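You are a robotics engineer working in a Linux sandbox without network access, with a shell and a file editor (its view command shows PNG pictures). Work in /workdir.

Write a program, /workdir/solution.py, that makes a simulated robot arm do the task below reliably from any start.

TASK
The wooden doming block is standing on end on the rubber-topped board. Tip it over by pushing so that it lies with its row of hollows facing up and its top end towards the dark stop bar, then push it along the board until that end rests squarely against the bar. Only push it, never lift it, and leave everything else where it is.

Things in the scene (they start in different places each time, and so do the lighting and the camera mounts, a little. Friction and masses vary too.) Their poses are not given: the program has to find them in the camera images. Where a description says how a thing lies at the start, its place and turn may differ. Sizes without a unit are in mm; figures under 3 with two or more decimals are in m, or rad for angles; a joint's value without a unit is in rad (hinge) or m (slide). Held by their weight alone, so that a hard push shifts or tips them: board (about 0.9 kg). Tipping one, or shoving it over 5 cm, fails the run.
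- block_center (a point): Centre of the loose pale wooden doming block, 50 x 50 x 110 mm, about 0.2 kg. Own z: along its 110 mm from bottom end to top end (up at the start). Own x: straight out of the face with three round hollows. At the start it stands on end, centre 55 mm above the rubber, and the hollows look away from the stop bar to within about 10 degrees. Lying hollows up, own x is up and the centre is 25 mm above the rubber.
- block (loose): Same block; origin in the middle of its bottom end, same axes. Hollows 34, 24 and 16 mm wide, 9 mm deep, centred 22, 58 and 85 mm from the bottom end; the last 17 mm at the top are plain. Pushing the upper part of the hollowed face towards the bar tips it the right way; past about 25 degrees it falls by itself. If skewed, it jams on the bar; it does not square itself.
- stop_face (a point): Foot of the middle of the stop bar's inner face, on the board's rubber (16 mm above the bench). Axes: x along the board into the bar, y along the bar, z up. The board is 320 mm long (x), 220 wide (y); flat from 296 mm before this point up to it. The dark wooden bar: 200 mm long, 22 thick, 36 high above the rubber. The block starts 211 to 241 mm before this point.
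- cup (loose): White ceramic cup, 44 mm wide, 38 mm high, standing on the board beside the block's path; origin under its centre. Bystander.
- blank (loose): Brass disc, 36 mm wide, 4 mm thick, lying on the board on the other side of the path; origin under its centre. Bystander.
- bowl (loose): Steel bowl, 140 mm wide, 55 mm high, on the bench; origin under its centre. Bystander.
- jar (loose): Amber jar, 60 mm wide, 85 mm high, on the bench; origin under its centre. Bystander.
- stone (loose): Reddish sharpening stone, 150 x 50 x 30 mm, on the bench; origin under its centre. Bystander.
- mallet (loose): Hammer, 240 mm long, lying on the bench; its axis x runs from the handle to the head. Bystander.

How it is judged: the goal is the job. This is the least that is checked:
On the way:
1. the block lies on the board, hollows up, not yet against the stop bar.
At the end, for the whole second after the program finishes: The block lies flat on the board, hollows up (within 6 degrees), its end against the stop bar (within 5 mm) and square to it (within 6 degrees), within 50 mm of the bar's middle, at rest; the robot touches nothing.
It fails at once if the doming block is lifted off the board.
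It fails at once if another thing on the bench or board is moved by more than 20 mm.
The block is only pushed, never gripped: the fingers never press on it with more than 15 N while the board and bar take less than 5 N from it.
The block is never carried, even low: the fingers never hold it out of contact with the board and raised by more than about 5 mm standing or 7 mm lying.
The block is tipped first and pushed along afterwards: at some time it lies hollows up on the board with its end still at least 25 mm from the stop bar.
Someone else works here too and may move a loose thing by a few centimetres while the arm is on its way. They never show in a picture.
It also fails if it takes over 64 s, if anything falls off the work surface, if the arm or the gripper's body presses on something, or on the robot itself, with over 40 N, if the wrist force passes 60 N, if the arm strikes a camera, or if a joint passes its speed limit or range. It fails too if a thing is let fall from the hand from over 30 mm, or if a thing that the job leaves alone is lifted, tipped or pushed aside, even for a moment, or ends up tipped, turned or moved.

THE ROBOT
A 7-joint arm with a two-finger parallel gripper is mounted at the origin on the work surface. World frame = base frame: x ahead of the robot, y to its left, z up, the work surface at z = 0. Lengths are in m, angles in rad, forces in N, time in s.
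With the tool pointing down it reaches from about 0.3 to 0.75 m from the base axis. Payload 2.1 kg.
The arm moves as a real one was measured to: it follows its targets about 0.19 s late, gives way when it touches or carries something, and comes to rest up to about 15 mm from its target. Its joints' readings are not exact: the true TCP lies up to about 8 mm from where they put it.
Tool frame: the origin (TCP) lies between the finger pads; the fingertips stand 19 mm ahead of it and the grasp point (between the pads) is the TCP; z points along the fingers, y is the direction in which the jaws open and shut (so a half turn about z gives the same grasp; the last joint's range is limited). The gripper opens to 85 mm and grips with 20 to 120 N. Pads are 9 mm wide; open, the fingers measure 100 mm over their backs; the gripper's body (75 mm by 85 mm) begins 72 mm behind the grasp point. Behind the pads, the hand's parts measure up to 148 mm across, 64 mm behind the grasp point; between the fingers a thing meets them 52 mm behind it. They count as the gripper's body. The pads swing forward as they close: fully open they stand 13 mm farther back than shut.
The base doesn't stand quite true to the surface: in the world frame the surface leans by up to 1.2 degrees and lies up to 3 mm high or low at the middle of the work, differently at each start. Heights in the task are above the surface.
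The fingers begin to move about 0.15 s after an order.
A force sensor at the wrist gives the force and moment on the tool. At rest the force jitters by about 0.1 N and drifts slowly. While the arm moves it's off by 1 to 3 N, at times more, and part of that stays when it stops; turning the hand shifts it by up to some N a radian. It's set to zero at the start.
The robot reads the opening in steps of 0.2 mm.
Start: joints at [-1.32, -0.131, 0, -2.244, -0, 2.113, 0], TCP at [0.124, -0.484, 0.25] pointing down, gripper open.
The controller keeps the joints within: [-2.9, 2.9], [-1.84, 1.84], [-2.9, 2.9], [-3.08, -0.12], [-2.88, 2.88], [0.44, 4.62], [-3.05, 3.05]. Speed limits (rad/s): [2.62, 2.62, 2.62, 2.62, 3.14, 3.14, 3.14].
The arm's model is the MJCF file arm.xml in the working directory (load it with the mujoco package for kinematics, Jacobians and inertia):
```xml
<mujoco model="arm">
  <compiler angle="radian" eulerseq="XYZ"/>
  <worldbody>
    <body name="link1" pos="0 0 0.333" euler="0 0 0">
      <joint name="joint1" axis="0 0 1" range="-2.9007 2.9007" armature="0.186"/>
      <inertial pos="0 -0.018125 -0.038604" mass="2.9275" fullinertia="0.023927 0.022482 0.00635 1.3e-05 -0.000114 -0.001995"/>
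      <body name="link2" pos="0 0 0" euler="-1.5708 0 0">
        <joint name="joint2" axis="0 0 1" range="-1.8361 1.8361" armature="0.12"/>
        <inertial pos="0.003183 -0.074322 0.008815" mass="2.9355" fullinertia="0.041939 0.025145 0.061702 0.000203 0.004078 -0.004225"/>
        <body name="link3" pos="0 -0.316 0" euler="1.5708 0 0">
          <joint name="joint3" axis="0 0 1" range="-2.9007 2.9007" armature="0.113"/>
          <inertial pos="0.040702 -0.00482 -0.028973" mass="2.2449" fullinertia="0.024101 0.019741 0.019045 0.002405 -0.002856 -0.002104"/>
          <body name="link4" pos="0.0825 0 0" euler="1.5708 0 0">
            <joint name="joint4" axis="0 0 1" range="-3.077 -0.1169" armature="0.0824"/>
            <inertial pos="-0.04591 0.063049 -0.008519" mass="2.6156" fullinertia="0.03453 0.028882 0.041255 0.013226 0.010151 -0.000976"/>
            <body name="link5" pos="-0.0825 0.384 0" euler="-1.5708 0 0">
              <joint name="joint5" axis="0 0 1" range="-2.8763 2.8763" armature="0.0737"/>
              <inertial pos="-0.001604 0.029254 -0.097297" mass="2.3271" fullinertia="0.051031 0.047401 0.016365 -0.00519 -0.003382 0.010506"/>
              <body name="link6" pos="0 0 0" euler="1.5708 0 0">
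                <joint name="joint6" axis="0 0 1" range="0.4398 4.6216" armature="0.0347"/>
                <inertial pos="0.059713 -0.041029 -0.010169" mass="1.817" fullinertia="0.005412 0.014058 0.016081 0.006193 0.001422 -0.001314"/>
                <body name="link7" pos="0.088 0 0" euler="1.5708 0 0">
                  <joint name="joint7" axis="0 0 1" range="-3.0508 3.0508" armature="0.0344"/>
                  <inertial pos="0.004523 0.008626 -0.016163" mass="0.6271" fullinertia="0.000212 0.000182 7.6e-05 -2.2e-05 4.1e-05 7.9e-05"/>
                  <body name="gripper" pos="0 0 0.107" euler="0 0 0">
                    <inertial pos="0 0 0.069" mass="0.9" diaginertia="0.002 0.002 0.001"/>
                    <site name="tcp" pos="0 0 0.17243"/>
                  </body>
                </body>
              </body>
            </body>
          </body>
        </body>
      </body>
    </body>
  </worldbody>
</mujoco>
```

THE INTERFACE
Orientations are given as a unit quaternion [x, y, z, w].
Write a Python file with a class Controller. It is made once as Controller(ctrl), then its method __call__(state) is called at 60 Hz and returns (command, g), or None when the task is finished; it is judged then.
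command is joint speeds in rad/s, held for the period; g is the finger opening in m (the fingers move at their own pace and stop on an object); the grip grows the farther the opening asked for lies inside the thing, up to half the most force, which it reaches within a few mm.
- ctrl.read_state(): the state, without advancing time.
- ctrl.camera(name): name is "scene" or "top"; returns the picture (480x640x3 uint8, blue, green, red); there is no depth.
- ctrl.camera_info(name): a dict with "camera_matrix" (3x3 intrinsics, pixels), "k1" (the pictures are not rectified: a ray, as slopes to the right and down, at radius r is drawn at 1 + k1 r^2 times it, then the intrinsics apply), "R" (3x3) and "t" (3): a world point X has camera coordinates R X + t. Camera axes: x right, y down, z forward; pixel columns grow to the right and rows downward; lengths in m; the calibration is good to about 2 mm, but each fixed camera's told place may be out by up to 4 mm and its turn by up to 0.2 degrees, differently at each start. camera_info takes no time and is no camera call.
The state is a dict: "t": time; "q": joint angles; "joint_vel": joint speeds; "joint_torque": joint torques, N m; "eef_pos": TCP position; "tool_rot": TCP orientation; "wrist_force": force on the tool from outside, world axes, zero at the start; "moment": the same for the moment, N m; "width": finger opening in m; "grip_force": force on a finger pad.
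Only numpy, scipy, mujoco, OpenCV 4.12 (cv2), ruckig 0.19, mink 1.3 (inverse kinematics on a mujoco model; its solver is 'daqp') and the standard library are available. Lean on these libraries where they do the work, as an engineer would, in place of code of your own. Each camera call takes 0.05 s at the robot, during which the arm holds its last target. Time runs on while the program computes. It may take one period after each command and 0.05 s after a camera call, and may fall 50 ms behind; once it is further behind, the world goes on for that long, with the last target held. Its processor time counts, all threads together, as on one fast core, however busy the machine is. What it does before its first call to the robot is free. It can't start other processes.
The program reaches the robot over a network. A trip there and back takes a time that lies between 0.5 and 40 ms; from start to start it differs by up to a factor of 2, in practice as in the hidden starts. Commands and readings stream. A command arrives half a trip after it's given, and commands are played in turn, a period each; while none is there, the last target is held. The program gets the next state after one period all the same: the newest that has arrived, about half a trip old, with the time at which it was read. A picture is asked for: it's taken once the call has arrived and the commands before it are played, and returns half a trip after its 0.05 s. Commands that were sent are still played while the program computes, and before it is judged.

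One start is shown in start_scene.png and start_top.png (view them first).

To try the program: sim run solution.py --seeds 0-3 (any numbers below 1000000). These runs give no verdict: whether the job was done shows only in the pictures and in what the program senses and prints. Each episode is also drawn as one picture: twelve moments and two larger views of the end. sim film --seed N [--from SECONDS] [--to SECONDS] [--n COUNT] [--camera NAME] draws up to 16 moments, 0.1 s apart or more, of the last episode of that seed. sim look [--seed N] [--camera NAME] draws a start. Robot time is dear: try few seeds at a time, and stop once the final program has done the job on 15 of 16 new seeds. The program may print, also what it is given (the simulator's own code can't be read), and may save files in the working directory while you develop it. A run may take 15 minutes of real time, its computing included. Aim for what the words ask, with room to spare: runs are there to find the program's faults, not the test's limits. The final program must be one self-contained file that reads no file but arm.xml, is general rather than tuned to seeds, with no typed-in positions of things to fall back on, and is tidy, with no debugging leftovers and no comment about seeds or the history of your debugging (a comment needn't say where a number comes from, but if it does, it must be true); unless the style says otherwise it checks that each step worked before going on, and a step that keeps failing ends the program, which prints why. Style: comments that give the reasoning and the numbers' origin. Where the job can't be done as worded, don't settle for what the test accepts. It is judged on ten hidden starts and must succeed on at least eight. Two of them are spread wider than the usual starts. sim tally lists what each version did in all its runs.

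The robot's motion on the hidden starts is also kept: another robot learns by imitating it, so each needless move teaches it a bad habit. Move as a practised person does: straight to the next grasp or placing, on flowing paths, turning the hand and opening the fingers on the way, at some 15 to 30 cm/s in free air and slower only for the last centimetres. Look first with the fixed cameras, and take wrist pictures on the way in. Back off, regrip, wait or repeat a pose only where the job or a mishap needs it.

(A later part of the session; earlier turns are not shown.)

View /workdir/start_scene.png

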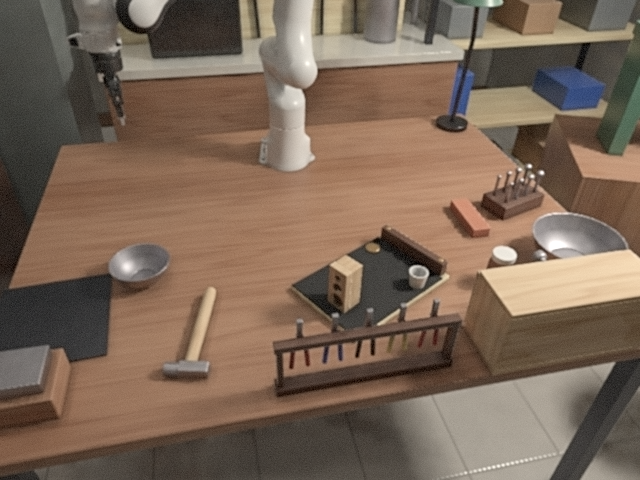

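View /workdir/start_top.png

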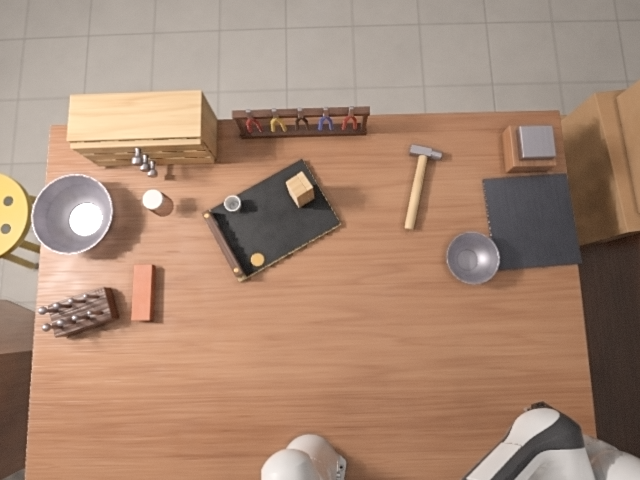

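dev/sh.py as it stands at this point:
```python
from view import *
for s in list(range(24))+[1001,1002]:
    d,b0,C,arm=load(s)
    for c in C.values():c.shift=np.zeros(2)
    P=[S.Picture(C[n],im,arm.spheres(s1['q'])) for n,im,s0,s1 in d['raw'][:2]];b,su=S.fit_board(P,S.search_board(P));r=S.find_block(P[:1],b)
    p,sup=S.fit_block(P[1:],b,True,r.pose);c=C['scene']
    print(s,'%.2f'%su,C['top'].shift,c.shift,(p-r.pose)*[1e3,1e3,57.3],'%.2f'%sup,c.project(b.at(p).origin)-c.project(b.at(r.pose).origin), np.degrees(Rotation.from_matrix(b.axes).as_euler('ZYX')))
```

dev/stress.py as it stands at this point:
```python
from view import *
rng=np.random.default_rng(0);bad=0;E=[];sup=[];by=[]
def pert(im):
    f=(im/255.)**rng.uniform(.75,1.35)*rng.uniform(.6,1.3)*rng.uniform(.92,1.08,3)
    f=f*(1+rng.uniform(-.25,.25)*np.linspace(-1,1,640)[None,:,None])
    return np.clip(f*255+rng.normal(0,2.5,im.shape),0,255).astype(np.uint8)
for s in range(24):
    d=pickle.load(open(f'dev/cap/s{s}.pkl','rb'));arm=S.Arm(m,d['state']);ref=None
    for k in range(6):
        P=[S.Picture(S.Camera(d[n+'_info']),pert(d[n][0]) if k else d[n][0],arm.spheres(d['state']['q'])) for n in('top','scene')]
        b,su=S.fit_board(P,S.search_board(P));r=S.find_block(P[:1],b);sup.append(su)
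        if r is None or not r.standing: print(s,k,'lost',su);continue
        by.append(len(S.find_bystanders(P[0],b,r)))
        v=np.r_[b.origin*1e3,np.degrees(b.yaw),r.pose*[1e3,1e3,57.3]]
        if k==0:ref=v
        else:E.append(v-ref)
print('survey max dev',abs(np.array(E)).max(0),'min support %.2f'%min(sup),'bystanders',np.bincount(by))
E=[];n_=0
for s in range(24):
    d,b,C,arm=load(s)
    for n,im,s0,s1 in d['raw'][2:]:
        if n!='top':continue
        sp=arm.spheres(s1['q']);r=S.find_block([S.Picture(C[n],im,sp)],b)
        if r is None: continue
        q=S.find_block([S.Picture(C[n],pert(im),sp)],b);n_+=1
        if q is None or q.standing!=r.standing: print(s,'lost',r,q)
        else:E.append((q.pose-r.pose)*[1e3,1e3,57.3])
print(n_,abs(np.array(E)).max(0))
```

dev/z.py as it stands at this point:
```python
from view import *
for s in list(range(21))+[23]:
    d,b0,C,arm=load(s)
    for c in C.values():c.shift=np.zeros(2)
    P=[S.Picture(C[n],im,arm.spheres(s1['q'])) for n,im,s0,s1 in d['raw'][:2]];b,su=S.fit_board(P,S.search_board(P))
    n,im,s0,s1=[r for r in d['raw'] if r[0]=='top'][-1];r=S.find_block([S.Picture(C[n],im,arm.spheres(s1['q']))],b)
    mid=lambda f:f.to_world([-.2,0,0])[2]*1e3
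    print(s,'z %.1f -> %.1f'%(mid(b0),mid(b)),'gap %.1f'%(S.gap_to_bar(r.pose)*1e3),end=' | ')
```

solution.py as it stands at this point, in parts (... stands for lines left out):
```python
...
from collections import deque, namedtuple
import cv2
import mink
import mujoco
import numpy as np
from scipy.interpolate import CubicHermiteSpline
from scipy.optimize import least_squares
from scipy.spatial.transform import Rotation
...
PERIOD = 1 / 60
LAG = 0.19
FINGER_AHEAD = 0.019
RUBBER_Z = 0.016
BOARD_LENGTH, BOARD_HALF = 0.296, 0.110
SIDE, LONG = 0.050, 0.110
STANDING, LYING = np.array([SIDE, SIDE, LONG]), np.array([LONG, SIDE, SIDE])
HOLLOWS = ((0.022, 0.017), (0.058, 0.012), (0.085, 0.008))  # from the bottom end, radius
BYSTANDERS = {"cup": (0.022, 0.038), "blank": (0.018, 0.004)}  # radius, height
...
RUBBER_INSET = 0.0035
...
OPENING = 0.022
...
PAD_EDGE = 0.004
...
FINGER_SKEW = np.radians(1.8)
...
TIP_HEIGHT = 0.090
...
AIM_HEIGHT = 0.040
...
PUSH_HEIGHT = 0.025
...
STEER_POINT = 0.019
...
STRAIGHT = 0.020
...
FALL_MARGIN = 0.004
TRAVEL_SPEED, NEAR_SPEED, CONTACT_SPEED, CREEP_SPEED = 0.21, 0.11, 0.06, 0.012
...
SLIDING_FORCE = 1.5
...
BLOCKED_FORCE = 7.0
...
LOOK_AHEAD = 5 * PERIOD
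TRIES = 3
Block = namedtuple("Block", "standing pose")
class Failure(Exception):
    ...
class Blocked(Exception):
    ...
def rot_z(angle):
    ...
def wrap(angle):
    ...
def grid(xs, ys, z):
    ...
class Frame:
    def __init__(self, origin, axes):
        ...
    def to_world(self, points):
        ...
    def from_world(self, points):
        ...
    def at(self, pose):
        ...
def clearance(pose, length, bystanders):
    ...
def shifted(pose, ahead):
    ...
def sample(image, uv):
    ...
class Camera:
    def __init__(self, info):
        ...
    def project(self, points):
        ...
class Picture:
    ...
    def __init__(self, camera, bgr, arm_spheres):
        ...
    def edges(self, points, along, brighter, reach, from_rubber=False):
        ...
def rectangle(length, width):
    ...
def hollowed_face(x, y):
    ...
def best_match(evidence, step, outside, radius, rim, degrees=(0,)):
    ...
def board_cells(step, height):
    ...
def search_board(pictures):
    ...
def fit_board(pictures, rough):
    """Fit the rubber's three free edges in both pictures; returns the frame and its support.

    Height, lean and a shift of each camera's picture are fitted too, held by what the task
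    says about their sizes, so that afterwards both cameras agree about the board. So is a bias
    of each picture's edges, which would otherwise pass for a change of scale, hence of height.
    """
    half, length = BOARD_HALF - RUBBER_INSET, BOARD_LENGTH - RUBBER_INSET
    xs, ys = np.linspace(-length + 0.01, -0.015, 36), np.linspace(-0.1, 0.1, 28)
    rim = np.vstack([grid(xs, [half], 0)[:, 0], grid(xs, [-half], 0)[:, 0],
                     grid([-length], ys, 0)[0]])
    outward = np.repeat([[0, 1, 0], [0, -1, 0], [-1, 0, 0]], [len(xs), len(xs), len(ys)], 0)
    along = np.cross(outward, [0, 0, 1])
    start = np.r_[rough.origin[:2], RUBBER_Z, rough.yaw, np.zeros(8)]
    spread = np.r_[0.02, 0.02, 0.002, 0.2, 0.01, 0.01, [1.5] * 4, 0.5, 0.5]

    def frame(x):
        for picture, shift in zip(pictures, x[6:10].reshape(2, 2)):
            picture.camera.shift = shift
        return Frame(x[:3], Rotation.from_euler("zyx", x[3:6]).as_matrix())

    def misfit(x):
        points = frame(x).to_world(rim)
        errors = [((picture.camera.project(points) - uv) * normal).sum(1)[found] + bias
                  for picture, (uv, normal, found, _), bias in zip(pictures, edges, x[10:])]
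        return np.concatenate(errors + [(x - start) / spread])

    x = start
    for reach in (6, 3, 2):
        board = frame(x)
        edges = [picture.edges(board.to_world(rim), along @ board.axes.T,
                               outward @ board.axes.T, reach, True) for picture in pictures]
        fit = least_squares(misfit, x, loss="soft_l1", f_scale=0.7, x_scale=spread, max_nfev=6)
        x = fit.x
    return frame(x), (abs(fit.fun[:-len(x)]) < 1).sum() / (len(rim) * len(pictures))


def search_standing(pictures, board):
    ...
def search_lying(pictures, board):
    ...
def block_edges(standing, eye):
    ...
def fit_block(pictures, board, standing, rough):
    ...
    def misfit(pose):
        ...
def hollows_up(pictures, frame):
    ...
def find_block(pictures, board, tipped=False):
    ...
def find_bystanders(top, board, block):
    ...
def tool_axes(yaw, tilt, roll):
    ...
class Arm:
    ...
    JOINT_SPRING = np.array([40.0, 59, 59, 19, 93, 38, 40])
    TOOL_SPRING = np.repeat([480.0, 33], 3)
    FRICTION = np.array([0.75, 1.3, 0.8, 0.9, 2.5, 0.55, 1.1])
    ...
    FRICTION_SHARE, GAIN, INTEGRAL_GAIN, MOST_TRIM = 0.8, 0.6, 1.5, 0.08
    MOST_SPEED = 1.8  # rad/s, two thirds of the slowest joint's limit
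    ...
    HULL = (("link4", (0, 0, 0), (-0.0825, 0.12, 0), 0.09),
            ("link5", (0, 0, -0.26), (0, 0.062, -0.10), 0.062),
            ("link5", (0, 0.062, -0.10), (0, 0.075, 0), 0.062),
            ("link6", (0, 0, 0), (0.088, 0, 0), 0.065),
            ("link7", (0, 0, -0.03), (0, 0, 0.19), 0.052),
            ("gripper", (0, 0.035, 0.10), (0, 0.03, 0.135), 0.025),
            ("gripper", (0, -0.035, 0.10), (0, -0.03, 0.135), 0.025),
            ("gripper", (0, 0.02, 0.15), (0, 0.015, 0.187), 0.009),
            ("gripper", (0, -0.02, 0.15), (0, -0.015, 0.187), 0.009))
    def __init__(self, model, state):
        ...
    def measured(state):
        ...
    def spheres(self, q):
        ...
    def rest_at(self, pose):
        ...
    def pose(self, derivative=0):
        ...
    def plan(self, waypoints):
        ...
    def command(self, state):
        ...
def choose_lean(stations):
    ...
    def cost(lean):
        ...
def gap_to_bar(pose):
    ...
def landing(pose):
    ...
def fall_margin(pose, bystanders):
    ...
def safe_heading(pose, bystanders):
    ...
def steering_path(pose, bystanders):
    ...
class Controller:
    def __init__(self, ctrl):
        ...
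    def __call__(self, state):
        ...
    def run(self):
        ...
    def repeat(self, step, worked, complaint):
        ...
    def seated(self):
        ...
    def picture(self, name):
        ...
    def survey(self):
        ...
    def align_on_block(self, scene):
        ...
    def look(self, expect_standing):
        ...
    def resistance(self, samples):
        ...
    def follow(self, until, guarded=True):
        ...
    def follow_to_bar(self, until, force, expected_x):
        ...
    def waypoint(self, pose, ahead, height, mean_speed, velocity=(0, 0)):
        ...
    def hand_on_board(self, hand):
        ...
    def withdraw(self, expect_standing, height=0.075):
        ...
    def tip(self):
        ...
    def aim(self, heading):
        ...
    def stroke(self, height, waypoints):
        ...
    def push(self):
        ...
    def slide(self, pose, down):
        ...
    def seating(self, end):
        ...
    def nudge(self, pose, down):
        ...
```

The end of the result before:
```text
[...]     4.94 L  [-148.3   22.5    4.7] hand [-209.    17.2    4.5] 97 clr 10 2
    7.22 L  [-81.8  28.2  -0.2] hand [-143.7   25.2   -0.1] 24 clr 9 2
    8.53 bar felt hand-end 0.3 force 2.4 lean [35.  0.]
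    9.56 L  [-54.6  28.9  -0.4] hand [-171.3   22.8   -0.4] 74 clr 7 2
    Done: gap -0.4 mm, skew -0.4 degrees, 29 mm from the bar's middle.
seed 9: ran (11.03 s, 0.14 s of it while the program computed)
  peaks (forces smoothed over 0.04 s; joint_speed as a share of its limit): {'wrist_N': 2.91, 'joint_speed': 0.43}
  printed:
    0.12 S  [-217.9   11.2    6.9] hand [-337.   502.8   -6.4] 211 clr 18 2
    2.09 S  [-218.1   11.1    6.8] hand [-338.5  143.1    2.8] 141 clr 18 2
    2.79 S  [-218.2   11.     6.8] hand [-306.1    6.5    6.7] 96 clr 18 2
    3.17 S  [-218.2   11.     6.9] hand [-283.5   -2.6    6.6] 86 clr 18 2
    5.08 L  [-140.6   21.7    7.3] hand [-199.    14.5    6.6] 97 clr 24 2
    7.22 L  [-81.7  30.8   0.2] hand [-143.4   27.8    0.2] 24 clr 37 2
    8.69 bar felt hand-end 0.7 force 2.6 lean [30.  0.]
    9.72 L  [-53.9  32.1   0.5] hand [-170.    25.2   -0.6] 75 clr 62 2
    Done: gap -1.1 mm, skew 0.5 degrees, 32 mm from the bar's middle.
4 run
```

```bash
cd /workdir; sed -i 's/for reach in (6, 3, 2):/for reach in (7, 7, 3, 2):/' solution.py; python dev/sh.py | cut -c1-100; python dev/stress.py; python dev/z.py
```

```text
0 0.83 [-0.4 -0.7] [-1.  -3.6] [ 1.6  1.3 -2. ] 0.82 [ 0.8 -0.1] [56.8 -0.3  0.3]
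1 0.82 [-1.7  1.1] [-0.7  1.4] [1.1 0.3 0. ] 0.91 [ 0.3 -0.3] [120.8  -0.5   0.4]
2 0.83 [ 0.1 -0.4] [ 0.1 -0.8] [ 1.7  1.3 -1.1] 0.89 [ 0.8 -0.2] [62.  -0.8  0.2]
3 0.89 [0.3 0.3] [0.1 1. ] [1.6 1.5 1.8] 0.94 [ 0.5 -0.5] [95.7 -0.2 -0.3]
4 0.81 [-0.1 -0.2] [-0.2 -0.8] [ 0.9  2.6 -0.7] 0.83 [ 0.7 -0.6] [61.2  0.3  0.2]
5 0.89 [-0.1 -0.4] [-0.4 -0.8] [-0.9  2.5 -3.4] 0.94 [-0.3 -0.6] [75.1 -1.   0.3]
6 0.88 [0.3 0.6] [0.5 0.2] [-1.   2.7  3. ] 0.80 [-0.5 -0.7] [81.6 -0.1  0.3]
7 0.87 [ 0.5 -0.4] [ 0.5 -1. ] [ 1.5  4.7 -3.2] 0.84 [ 0.8 -1.1] [71.3 -1.   0.3]
8 0.92 [-0.   1.2] [0.2 1.6] [2.1 1.7 0.7] 0.90 [ 0.3 -0.6] [109.6  -0.1   0.3]
9 0.93 [ 0.6 -0.2] [ 0.4 -1.1] [-1.3  1.9  1.5] 0.87 [-0.8 -0.3] [109.   -0.    0.5]
10 0.82 [0.5 0.6] [0.6 0.3] [ 0.6  3.2 -1.8] 0.85 [ 0.7 -0.7] [65.7 -0.4  0.4]
11 0.84 [-1.   0.5] [-0.8  1.1] [ 1.6  1.7 -1.7] 0.76 [ 0.8 -0.2] [57.8  0.1 -0.1]
12 0.88 [-1.   0.4] [-0.4  1.1] [ 1.7  2.3 -1.7] 0.91 [ 0.9 -0.5] [67.8  0.1 -0.3]
13 0.90 [ 0. -0.] [-0.1 -0.2] [-2.   3.6 -2.4] 0.87 [-0.7 -0.8] [73.6 -0.1  0.2]
14 0.88 [-0.6  0.3] [-0.3  1.1] [2.9 1.8 0.3] 0.90 [ 0.5 -0.8] [114.8   0.3   0. ]
15 0.86 [-0.3  0.4] [-0.2  1. ] [-0.1  2.8 -3.5] 0.86 [ 0.3 -0.6] [58.7 -0.7  0.2]
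16 0.90 [1.7 0.9] [1.8 0.8] [ 0.6  2.8 -5.9] 0.91 [ 0.2 -0.6] [79.4  0.2  0.3]
17 0.84 [-1.3  0.9] [-0.6  1.3] [ 0.8  3.1 -3.1] 0.96 [ 0.4 -0.9] [81.  -1.1  0.1]
18 0.90 [0.1 0.2] [0.2 0.7] [ 1.2  1.9 -3. ] 0.87 [ 0.6 -0.3] [61.3 -0.5 -0.2]
19 0.82 [-0.6 -0.9] [-1.3 -1.2] [ 1.7  1.5 -1.1] 0.86 [ 0.8 -0.2] [60.  -0.4  0.2]
20 0.92 [-0.   0.5] [0.  1.1] [0.8 2.6 1.2] 0.94 [ 0.  -0.8] [91.5  0.6 -0.1]
21 0.85 [-0.6 -0.3] [-1.3 -0.6] [-0.3  3.6 -0.7] 0.89 [ 0.3 -0.9] [61.7  0.6  0.4]
22 0.88 [1.4 0.3] [ 1.1 -0.1] [-0.4  3.1  1.4] 0.80 [-0.5 -0.7] [100.4   0.1   0.4]
23 0.87 [ 0.5 -0.4] [ 0.5 -0.6] [ 1.6  3.5 -0.3] 0.91 [ 1.  -0.7] [63.2  0.1 -0.2]
1001 0.89 [1.7 0.1] [ 0.8 -0.5] [-1.4  2.4  2.1] 0.90 [-1.  -0.3] [114.5  -0.7   0.3]
1002 0.90 [ 1.5 -0.3] [ 0.7 -0.7] [ 0.   2.7 -3. ] 0.95 [ 0.  -0.7] [82.4  0.5  0.2]
survey max dev [0.5 1.  0.1 0.1 0.4 0.4 0.7] min support 0.81 bystanders [  0   0 144]
16 lost Block(standing=True, pose=array([-0.2, -0. ,  0.1])) None
166 [0.4 0.6 0.8]
0 z 26.0 -> 15.8 gap 0.9 | 1 z 15.0 -> 13.5 gap 0.2 | 2 z 16.1 -> 13.7 gap -0.1 | 3 z 19.3 -> 15.1 gap 0.1 | 4 z 23.9 -> 17.5 gap 1.1 | 5 z 14.7 -> 13.1 gap -0.9 | 6 z 17.1 -> 15.4 gap -0.1 | 7 z 13.5 -> 13.1 gap -0.1 | 8 z 16.7 -> 14.9 gap 0.4 | 9 z 16.2 -> 16.2 gap -1.1 | 10 z 14.7 -> 14.5 gap -0.2 | 11 z 17.9 -> 16.2 gap 1.0 | 12 z 16.5 -> 16.0 gap -0.1 | 13 z 15.8 -> 15.6 gap -0.9 | 14 z 16.7 -> 16.7 gap 1.2 | 15 z 13.8 -> 13.3 gap -0.0 | 16 z 15.7 -> 16.0 gap -0.4 | 17 z 13.9 -> 11.7 gap 0.3 | 18 z 13.7 -> 14.0 gap -0.4 | 19 z 17.8 -> 15.2 gap 0.1 | 20 z 19.2 -> 17.9 gap 0.5 | 23 z 17.2 -> 16.6 gap -0.2 |
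```

```bash
cd /workdir; sed -i 's/    for reach in (7, 7, 3, 2):/    # Two wide passes: the first takes out the rough frame'"'"'s error, the second the cameras'"'"'.\n&/' solution.py; awk 'length>100' solution.py; sim run solution.py --seeds 2000-2007 | grep -v drawn
```

```text
seed 2000: ran (10.48 s, 0.15 s of it while the program computed)
  peaks (forces smoothed over 0.04 s; joint_speed as a share of its limit): {'wrist_N': 2.34, 'joint_speed': 0.18}
  printed:
    Done: gap -0.9 mm, skew -0.0 degrees, -6 mm from the bar's middle.
seed 2001: ran (11.57 s, 0.16 s of it while the program computed)
  peaks (forces smoothed over 0.04 s; joint_speed as a share of its limit): {'wrist_N': 2.76, 'joint_speed': 0.44}
  printed:
    Done: gap 0.3 mm, skew 0.4 degrees, 13 mm from the bar's middle.
seed 2002: ran (11.23 s, 0.16 s of it while the program computed)
  peaks (forces smoothed over 0.04 s; joint_speed as a share of its limit): {'wrist_N': 5.46, 'joint_speed': 0.21}
  printed:
    Done: gap 0.8 mm, skew -0.4 degrees, -20 mm from the bar's middle.
seed 2003: ran (11.69 s, 0.16 s of it while the program computed)
  peaks (forces smoothed over 0.04 s; joint_speed as a share of its limit): {'wrist_N': 2.22, 'joint_speed': 0.35}
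  printed:
    Done: gap 0.6 mm, skew 0.8 degrees, -12 mm from the bar's middle.
seed 2004: ran (11.4 s, 0.15 s of it while the program computed)
  peaks (forces smoothed over 0.04 s; joint_speed as a share of its limit): {'wrist_N': 2.95, 'joint_speed': 0.26}
  printed:
    Done: gap 0.4 mm, skew 0.7 degrees, -6 mm from the bar's middle.
seed 2005: ran (11.27 s, 0.15 s of it while the program computed)
  peaks (forces smoothed over 0.04 s; joint_speed as a share of its limit): {'wrist_N': 3.24, 'joint_speed': 0.37}
  printed:
    Done: gap 0.1 mm, skew 0.6 degrees, 16 mm from the bar's middle.
seed 2006: ran (11.18 s, 0.14 s of it while the program computed)
  peaks (forces smoothed over 0.04 s; joint_speed as a share of its limit): {'wrist_N': 2.88, 'joint_speed': 0.23}
  printed:
    Done: gap 1.5 mm, skew 0.8 degrees, 16 mm from the bar's middle.
seed 2007: ran (11.58 s, 0.16 s of it while the program computed)
  peaks (forces smoothed over 0.04 s; joint_speed as a share of its limit): {'wrist_N': 5.78, 'joint_speed': 0.17}
  printed:
    Done: gap 1.0 mm, skew 0.5 degrees, -9 mm from the bar's middle.
8 run
```

```bash
cd /workdir; sim run solution.py --seeds 2008-2015 | grep -v drawn; python - <<'E'
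import glob,cv2,numpy as np
T=[]
for s in range(2000,2016):
    im=cv2.imread(glob.glob(f'pics/film_*_{s}.png')[0]);t=cv2.resize(im[675+110:675+300,150:430],None,fx=1.65,fy=1.65,interpolation=cv2.INTER_CUBIC);cv2.putText(t,str(s),(5,20),0,.6,(255,255,255),2);T.append(t)
cv2.imwrite('dev/z.png',np.vstack([np.hstack(T[i*4:i*4+4]) for i in range(4)]))
E
```

View /workdir/dev/z.png

```text
seed 2008: ran (10.67 s, 0.15 s of it while the program computed)
  peaks (forces smoothed over 0.04 s; joint_speed as a share of its limit): {'wrist_N': 6.37, 'joint_speed': 0.21}
  printed:
    Done: gap 0.5 mm, skew -0.2 degrees, 26 mm from the bar's middle.
seed 2009: ran (11.12 s, 0.16 s of it while the program computed)
  peaks (forces smoothed over 0.04 s; joint_speed as a share of its limit): {'wrist_N': 5.39, 'joint_speed': 0.17}
  printed:
    Done: gap -0.7 mm, skew 0.1 degrees, -19 mm from the bar's middle.
seed 2010: ran (11.23 s, 0.14 s of it while the program computed)
  peaks (forces smoothed over 0.04 s; joint_speed as a share of its limit): {'wrist_N': 3.05, 'joint_speed': 0.19}
  printed:
    Done: gap 0.3 mm, skew -1.5 degrees, 14 mm from the bar's middle.
seed 2011: ran (11.32 s, 0.15 s of it while the program computed)
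  peaks (forces smoothed over 0.04 s; joint_speed as a share of its limit): {'wrist_N': 3.77, 'joint_speed': 0.24}
  printed:
    Done: gap 0.9 mm, skew 0.3 degrees, 16 mm from the bar's middle.
seed 2012: ran (11.17 s, 0.15 s of it while the program computed)
  peaks (forces smoothed over 0.04 s; joint_speed as a share of its limit): {'wrist_N': 5.73, 'joint_speed': 0.24}
  printed:
    Done: gap -0.1 mm, skew 0.5 degrees, 10 mm from the bar's middle.
seed 2013: ran (11.62 s, 0.15 s of it while the program computed)
  peaks (forces smoothed over 0.04 s; joint_speed as a share of its limit): {'wrist_N': 2.64, 'joint_speed': 0.32}
  printed:
    Done: gap -0.2 mm, skew 0.5 degrees, 23 mm from the bar's middle.
seed 2014: ran (11.31 s, 0.15 s of it while the program computed)
  peaks (forces smoothed over 0.04 s; joint_speed as a share of its limit): {'wrist_N': 3.19, 'joint_speed': 0.17}
  printed:
    Done: gap 1.1 mm, skew 0.5 degrees, 29 mm from the bar's middle.
seed 2015: ran (11.62 s, 0.15 s of it while the program computed)
  peaks (forces smoothed over 0.04 s; joint_speed as a share of its limit): {'wrist_N': 3.04, 'joint_speed': 0.37}
  printed:
    Done: gap 1.1 mm, skew 0.7 degrees, 8 mm from the bar's middle.
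8 run
```

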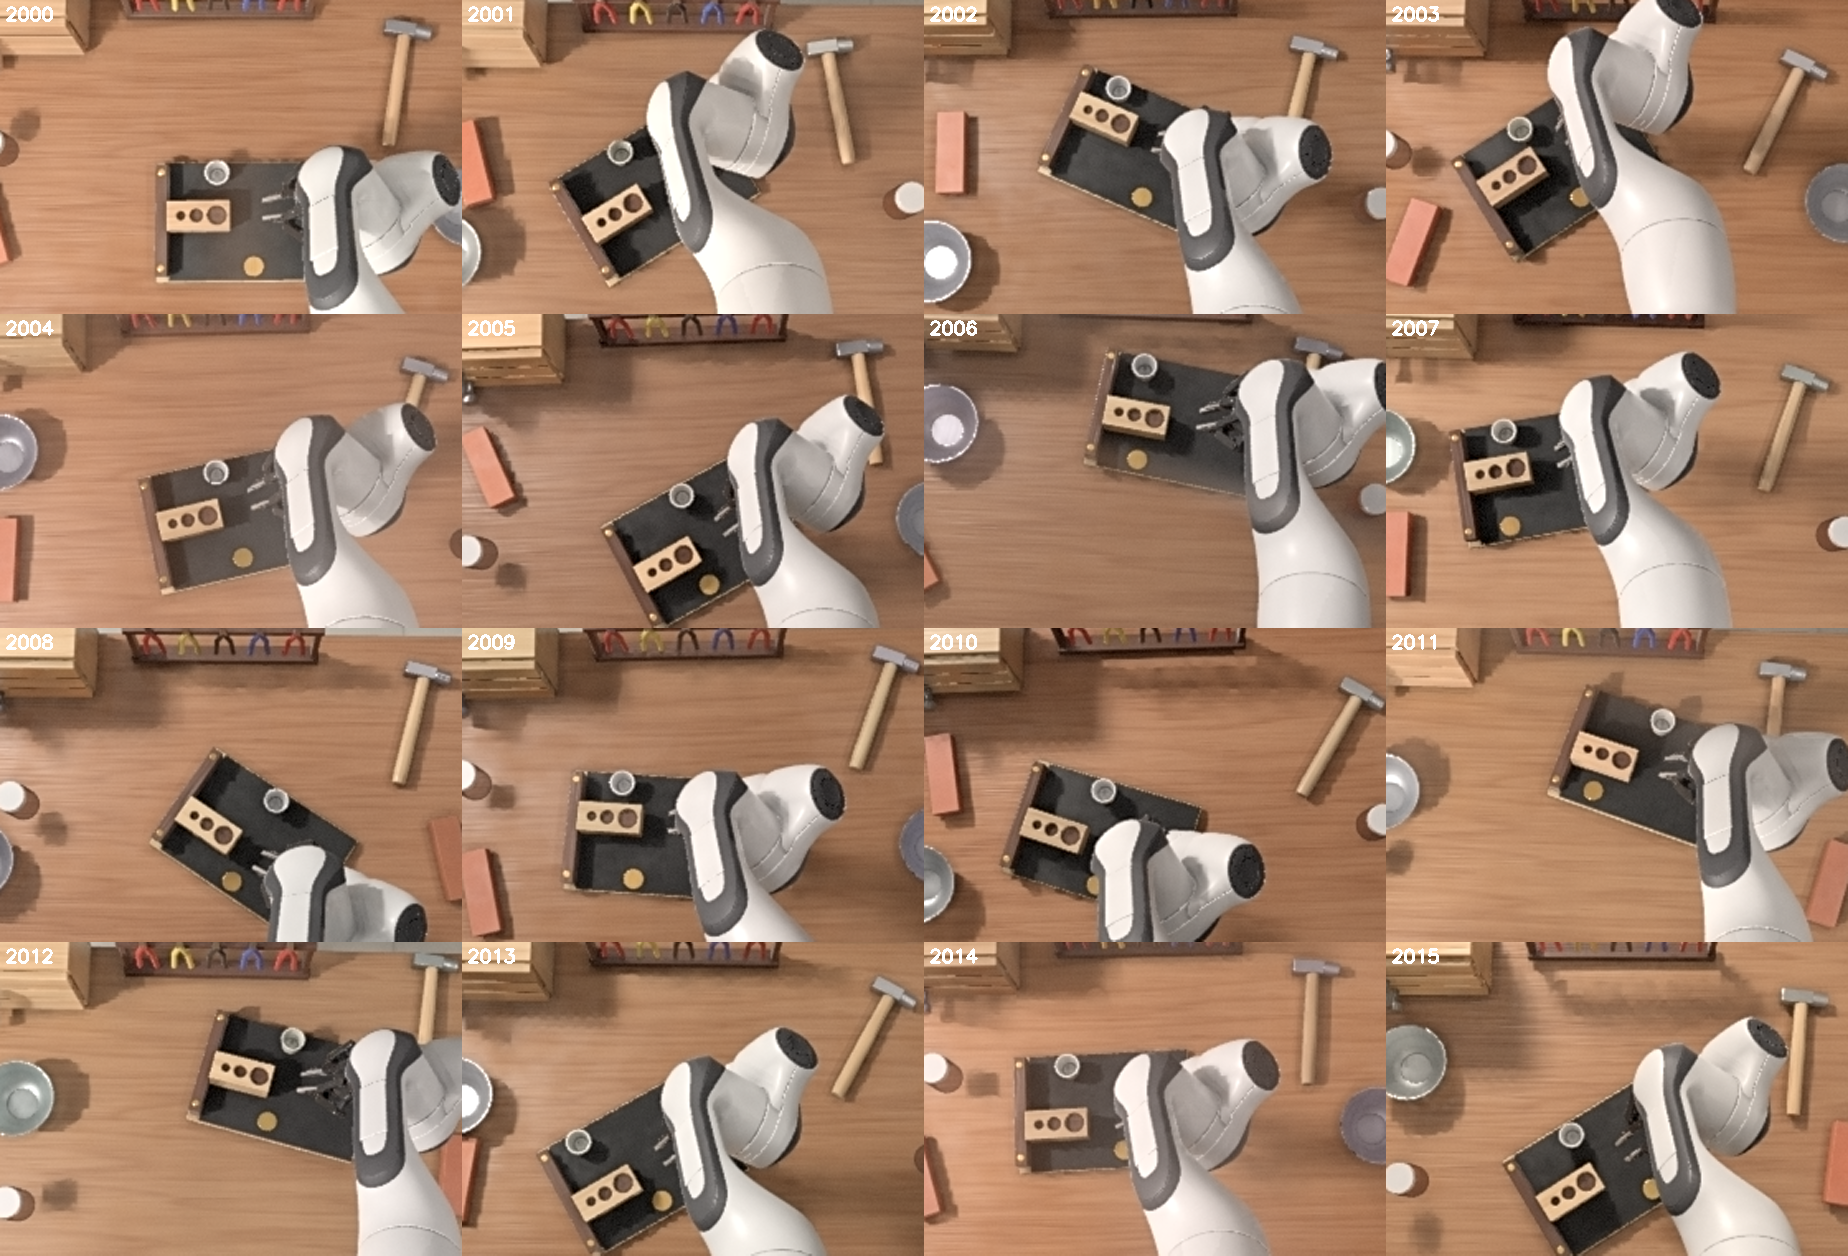

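```bash
cd /workdir; python - <<'E'
import glob,cv2,numpy as np,subprocess
T=[]
for s in range(2000,2016):
    p=subprocess.run(['sim','look','--seed',str(s),'--camera','top'],capture_output=True,text=True).stdout.split()[-1]
    a=cv2.cvtColor(cv2.resize(cv2.imread(p),(600,450),interpolation=cv2.INTER_AREA),6);b=cv2.cvtColor(cv2.imread(glob.glob(f'pics/film_*_{s}.png')[0])[675:1125,:600],6)
    T.append(cv2.resize(np.dstack([a,b,b])[100:330,100:500],None,fx=1.2,fy=1.2))
cv2.imwrite('dev/z.png',np.vstack([np.hstack(T[i*4:i*4+4]) for i in range(4)]))
E
sim film --seed 2009 --from 3.6 --to 6.6 --n 16 --camera scene; sim tally | tail -30; python -m pyflakes solution.py 2>&1 | head -3; grep -n -i -e seed -e debug solution.py; wc -l solution.py
```

View /workdir/dev/z.png

```text
picture: /workdir/pics/part_0_2009.png
versions 1-5: 38 runs
version 6, dev/logged.py: 6 runs, on seeds 5,10-14; peak wrist force 7 N, highest fall 2 mm, largest shift of a thing to be left alone 1 mm
version 7, dev/logged.py: 3 runs, on seeds 15-17; peak wrist force 6 N, highest fall 1 mm, largest shift of a thing to be left alone 0 mm
version 8, dev/logged.py: 3 runs, on seeds 18-20; peak wrist force 8 N, highest fall 1 mm, largest shift of a thing to be left alone 1 mm
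version 9, dev/logged.py: 2 runs, on seeds 21-22; peak wrist force 6 N, highest fall 2 mm, largest shift of a thing to be left alone 10 mm
version 10, dev/logged.py: 2 runs, on seeds 18,23; peak wrist force 6 N, highest fall 2 mm, largest shift of a thing to be left alone 0 mm
version 11, dev/logged.py: 2 runs, on seeds 21-22; peak wrist force 6 N, highest fall 2 mm, largest shift of a thing to be left alone 0 mm
version 12, solution.py: 8 runs, on seeds 1000-1007; peak wrist force 5 N, highest fall 2 mm, largest shift of a thing to be left alone 0 mm
version 13, dev/logged.py: 1 runs, on seeds 1002; peak wrist force 5 N, highest fall 1 mm, largest shift of a thing to be left alone 0 mm
version 14, dev/logged.py: 3 runs, on seeds 1,1001-1002; peak wrist force 5 N, highest fall 1 mm, largest shift of a thing to be left alone 15 mm
version 15, dev/logged.py: 1 runs, on seeds 21; peak wrist force 6 N, highest fall 2 mm, largest shift of a thing to be left alone 1 mm
version 16, dev/logged.py: 4 runs, on seeds 1,9,14,22; peak wrist force 3 N, highest fall 1 mm, largest shift of a thing to be left alone 0 mm
version 17, solution.py as it stands: 16 runs, on seeds 2000-2015; peak wrist force 6 N, highest fall 2 mm, largest shift of a thing to be left alone 1 mm
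905 solution.py
```

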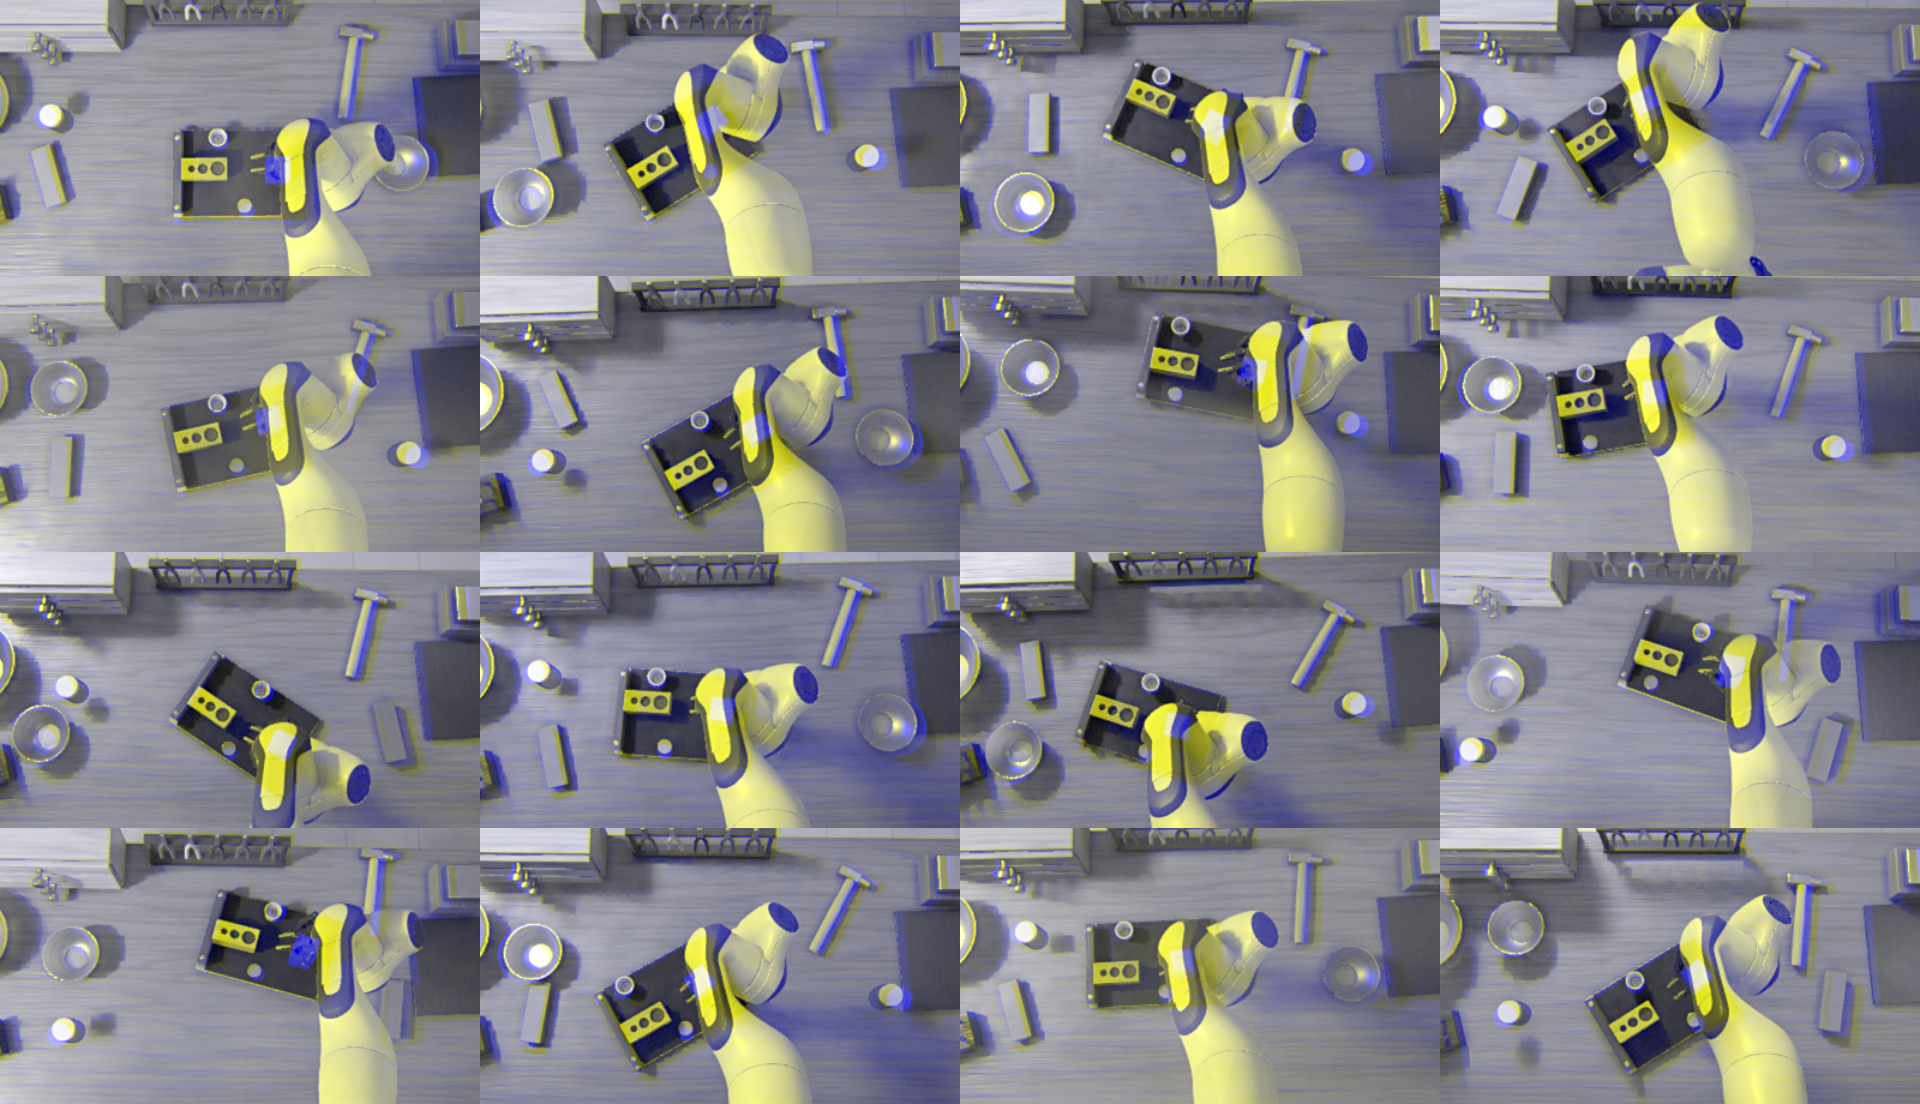

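View /workdir/pics/part_0_2009.png

```bash
cd /workdir; grep -n -E '^\s*(def|class) ' solution.py | awk '{print $2,$3}' | sed 's/(.*//' | sort | uniq -d; grep -n -E 'open\(|pickle|imwrite|print\(' solution.py
```

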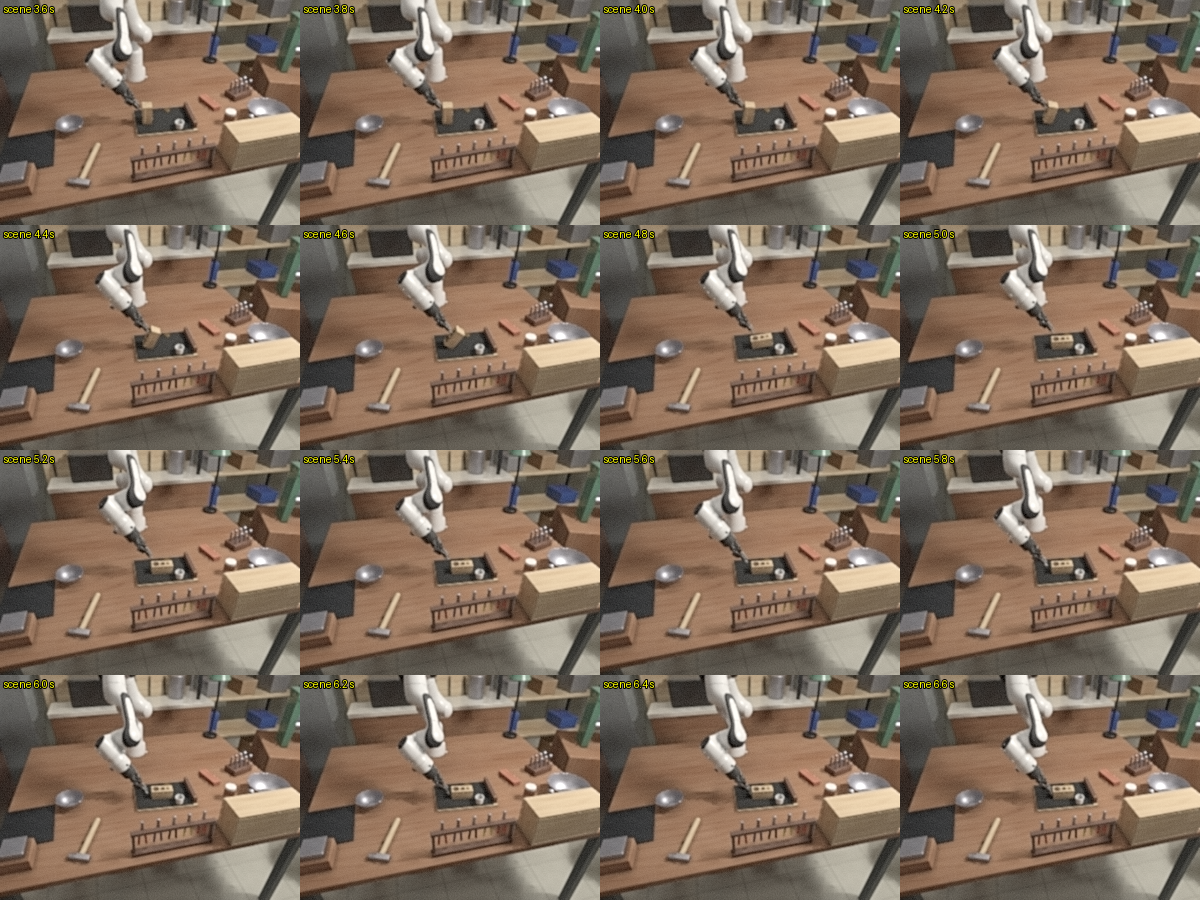

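```text
def __init__
def misfit
628:            print("Stopped:", why)
643:        print(f"Done: gap {gap_to_bar(self.block.pose) * 1e3:.1f} mm, "
652:                print("The hand was blocked; backing off.")
791:        print("The block would fall too far to one side; turning it first.")
828:                    print("Something was moved; planning again.")
865:                print("The block is not following the fingers; backing off.")
886:        print("The block is not yet seated; nudging it.")
```

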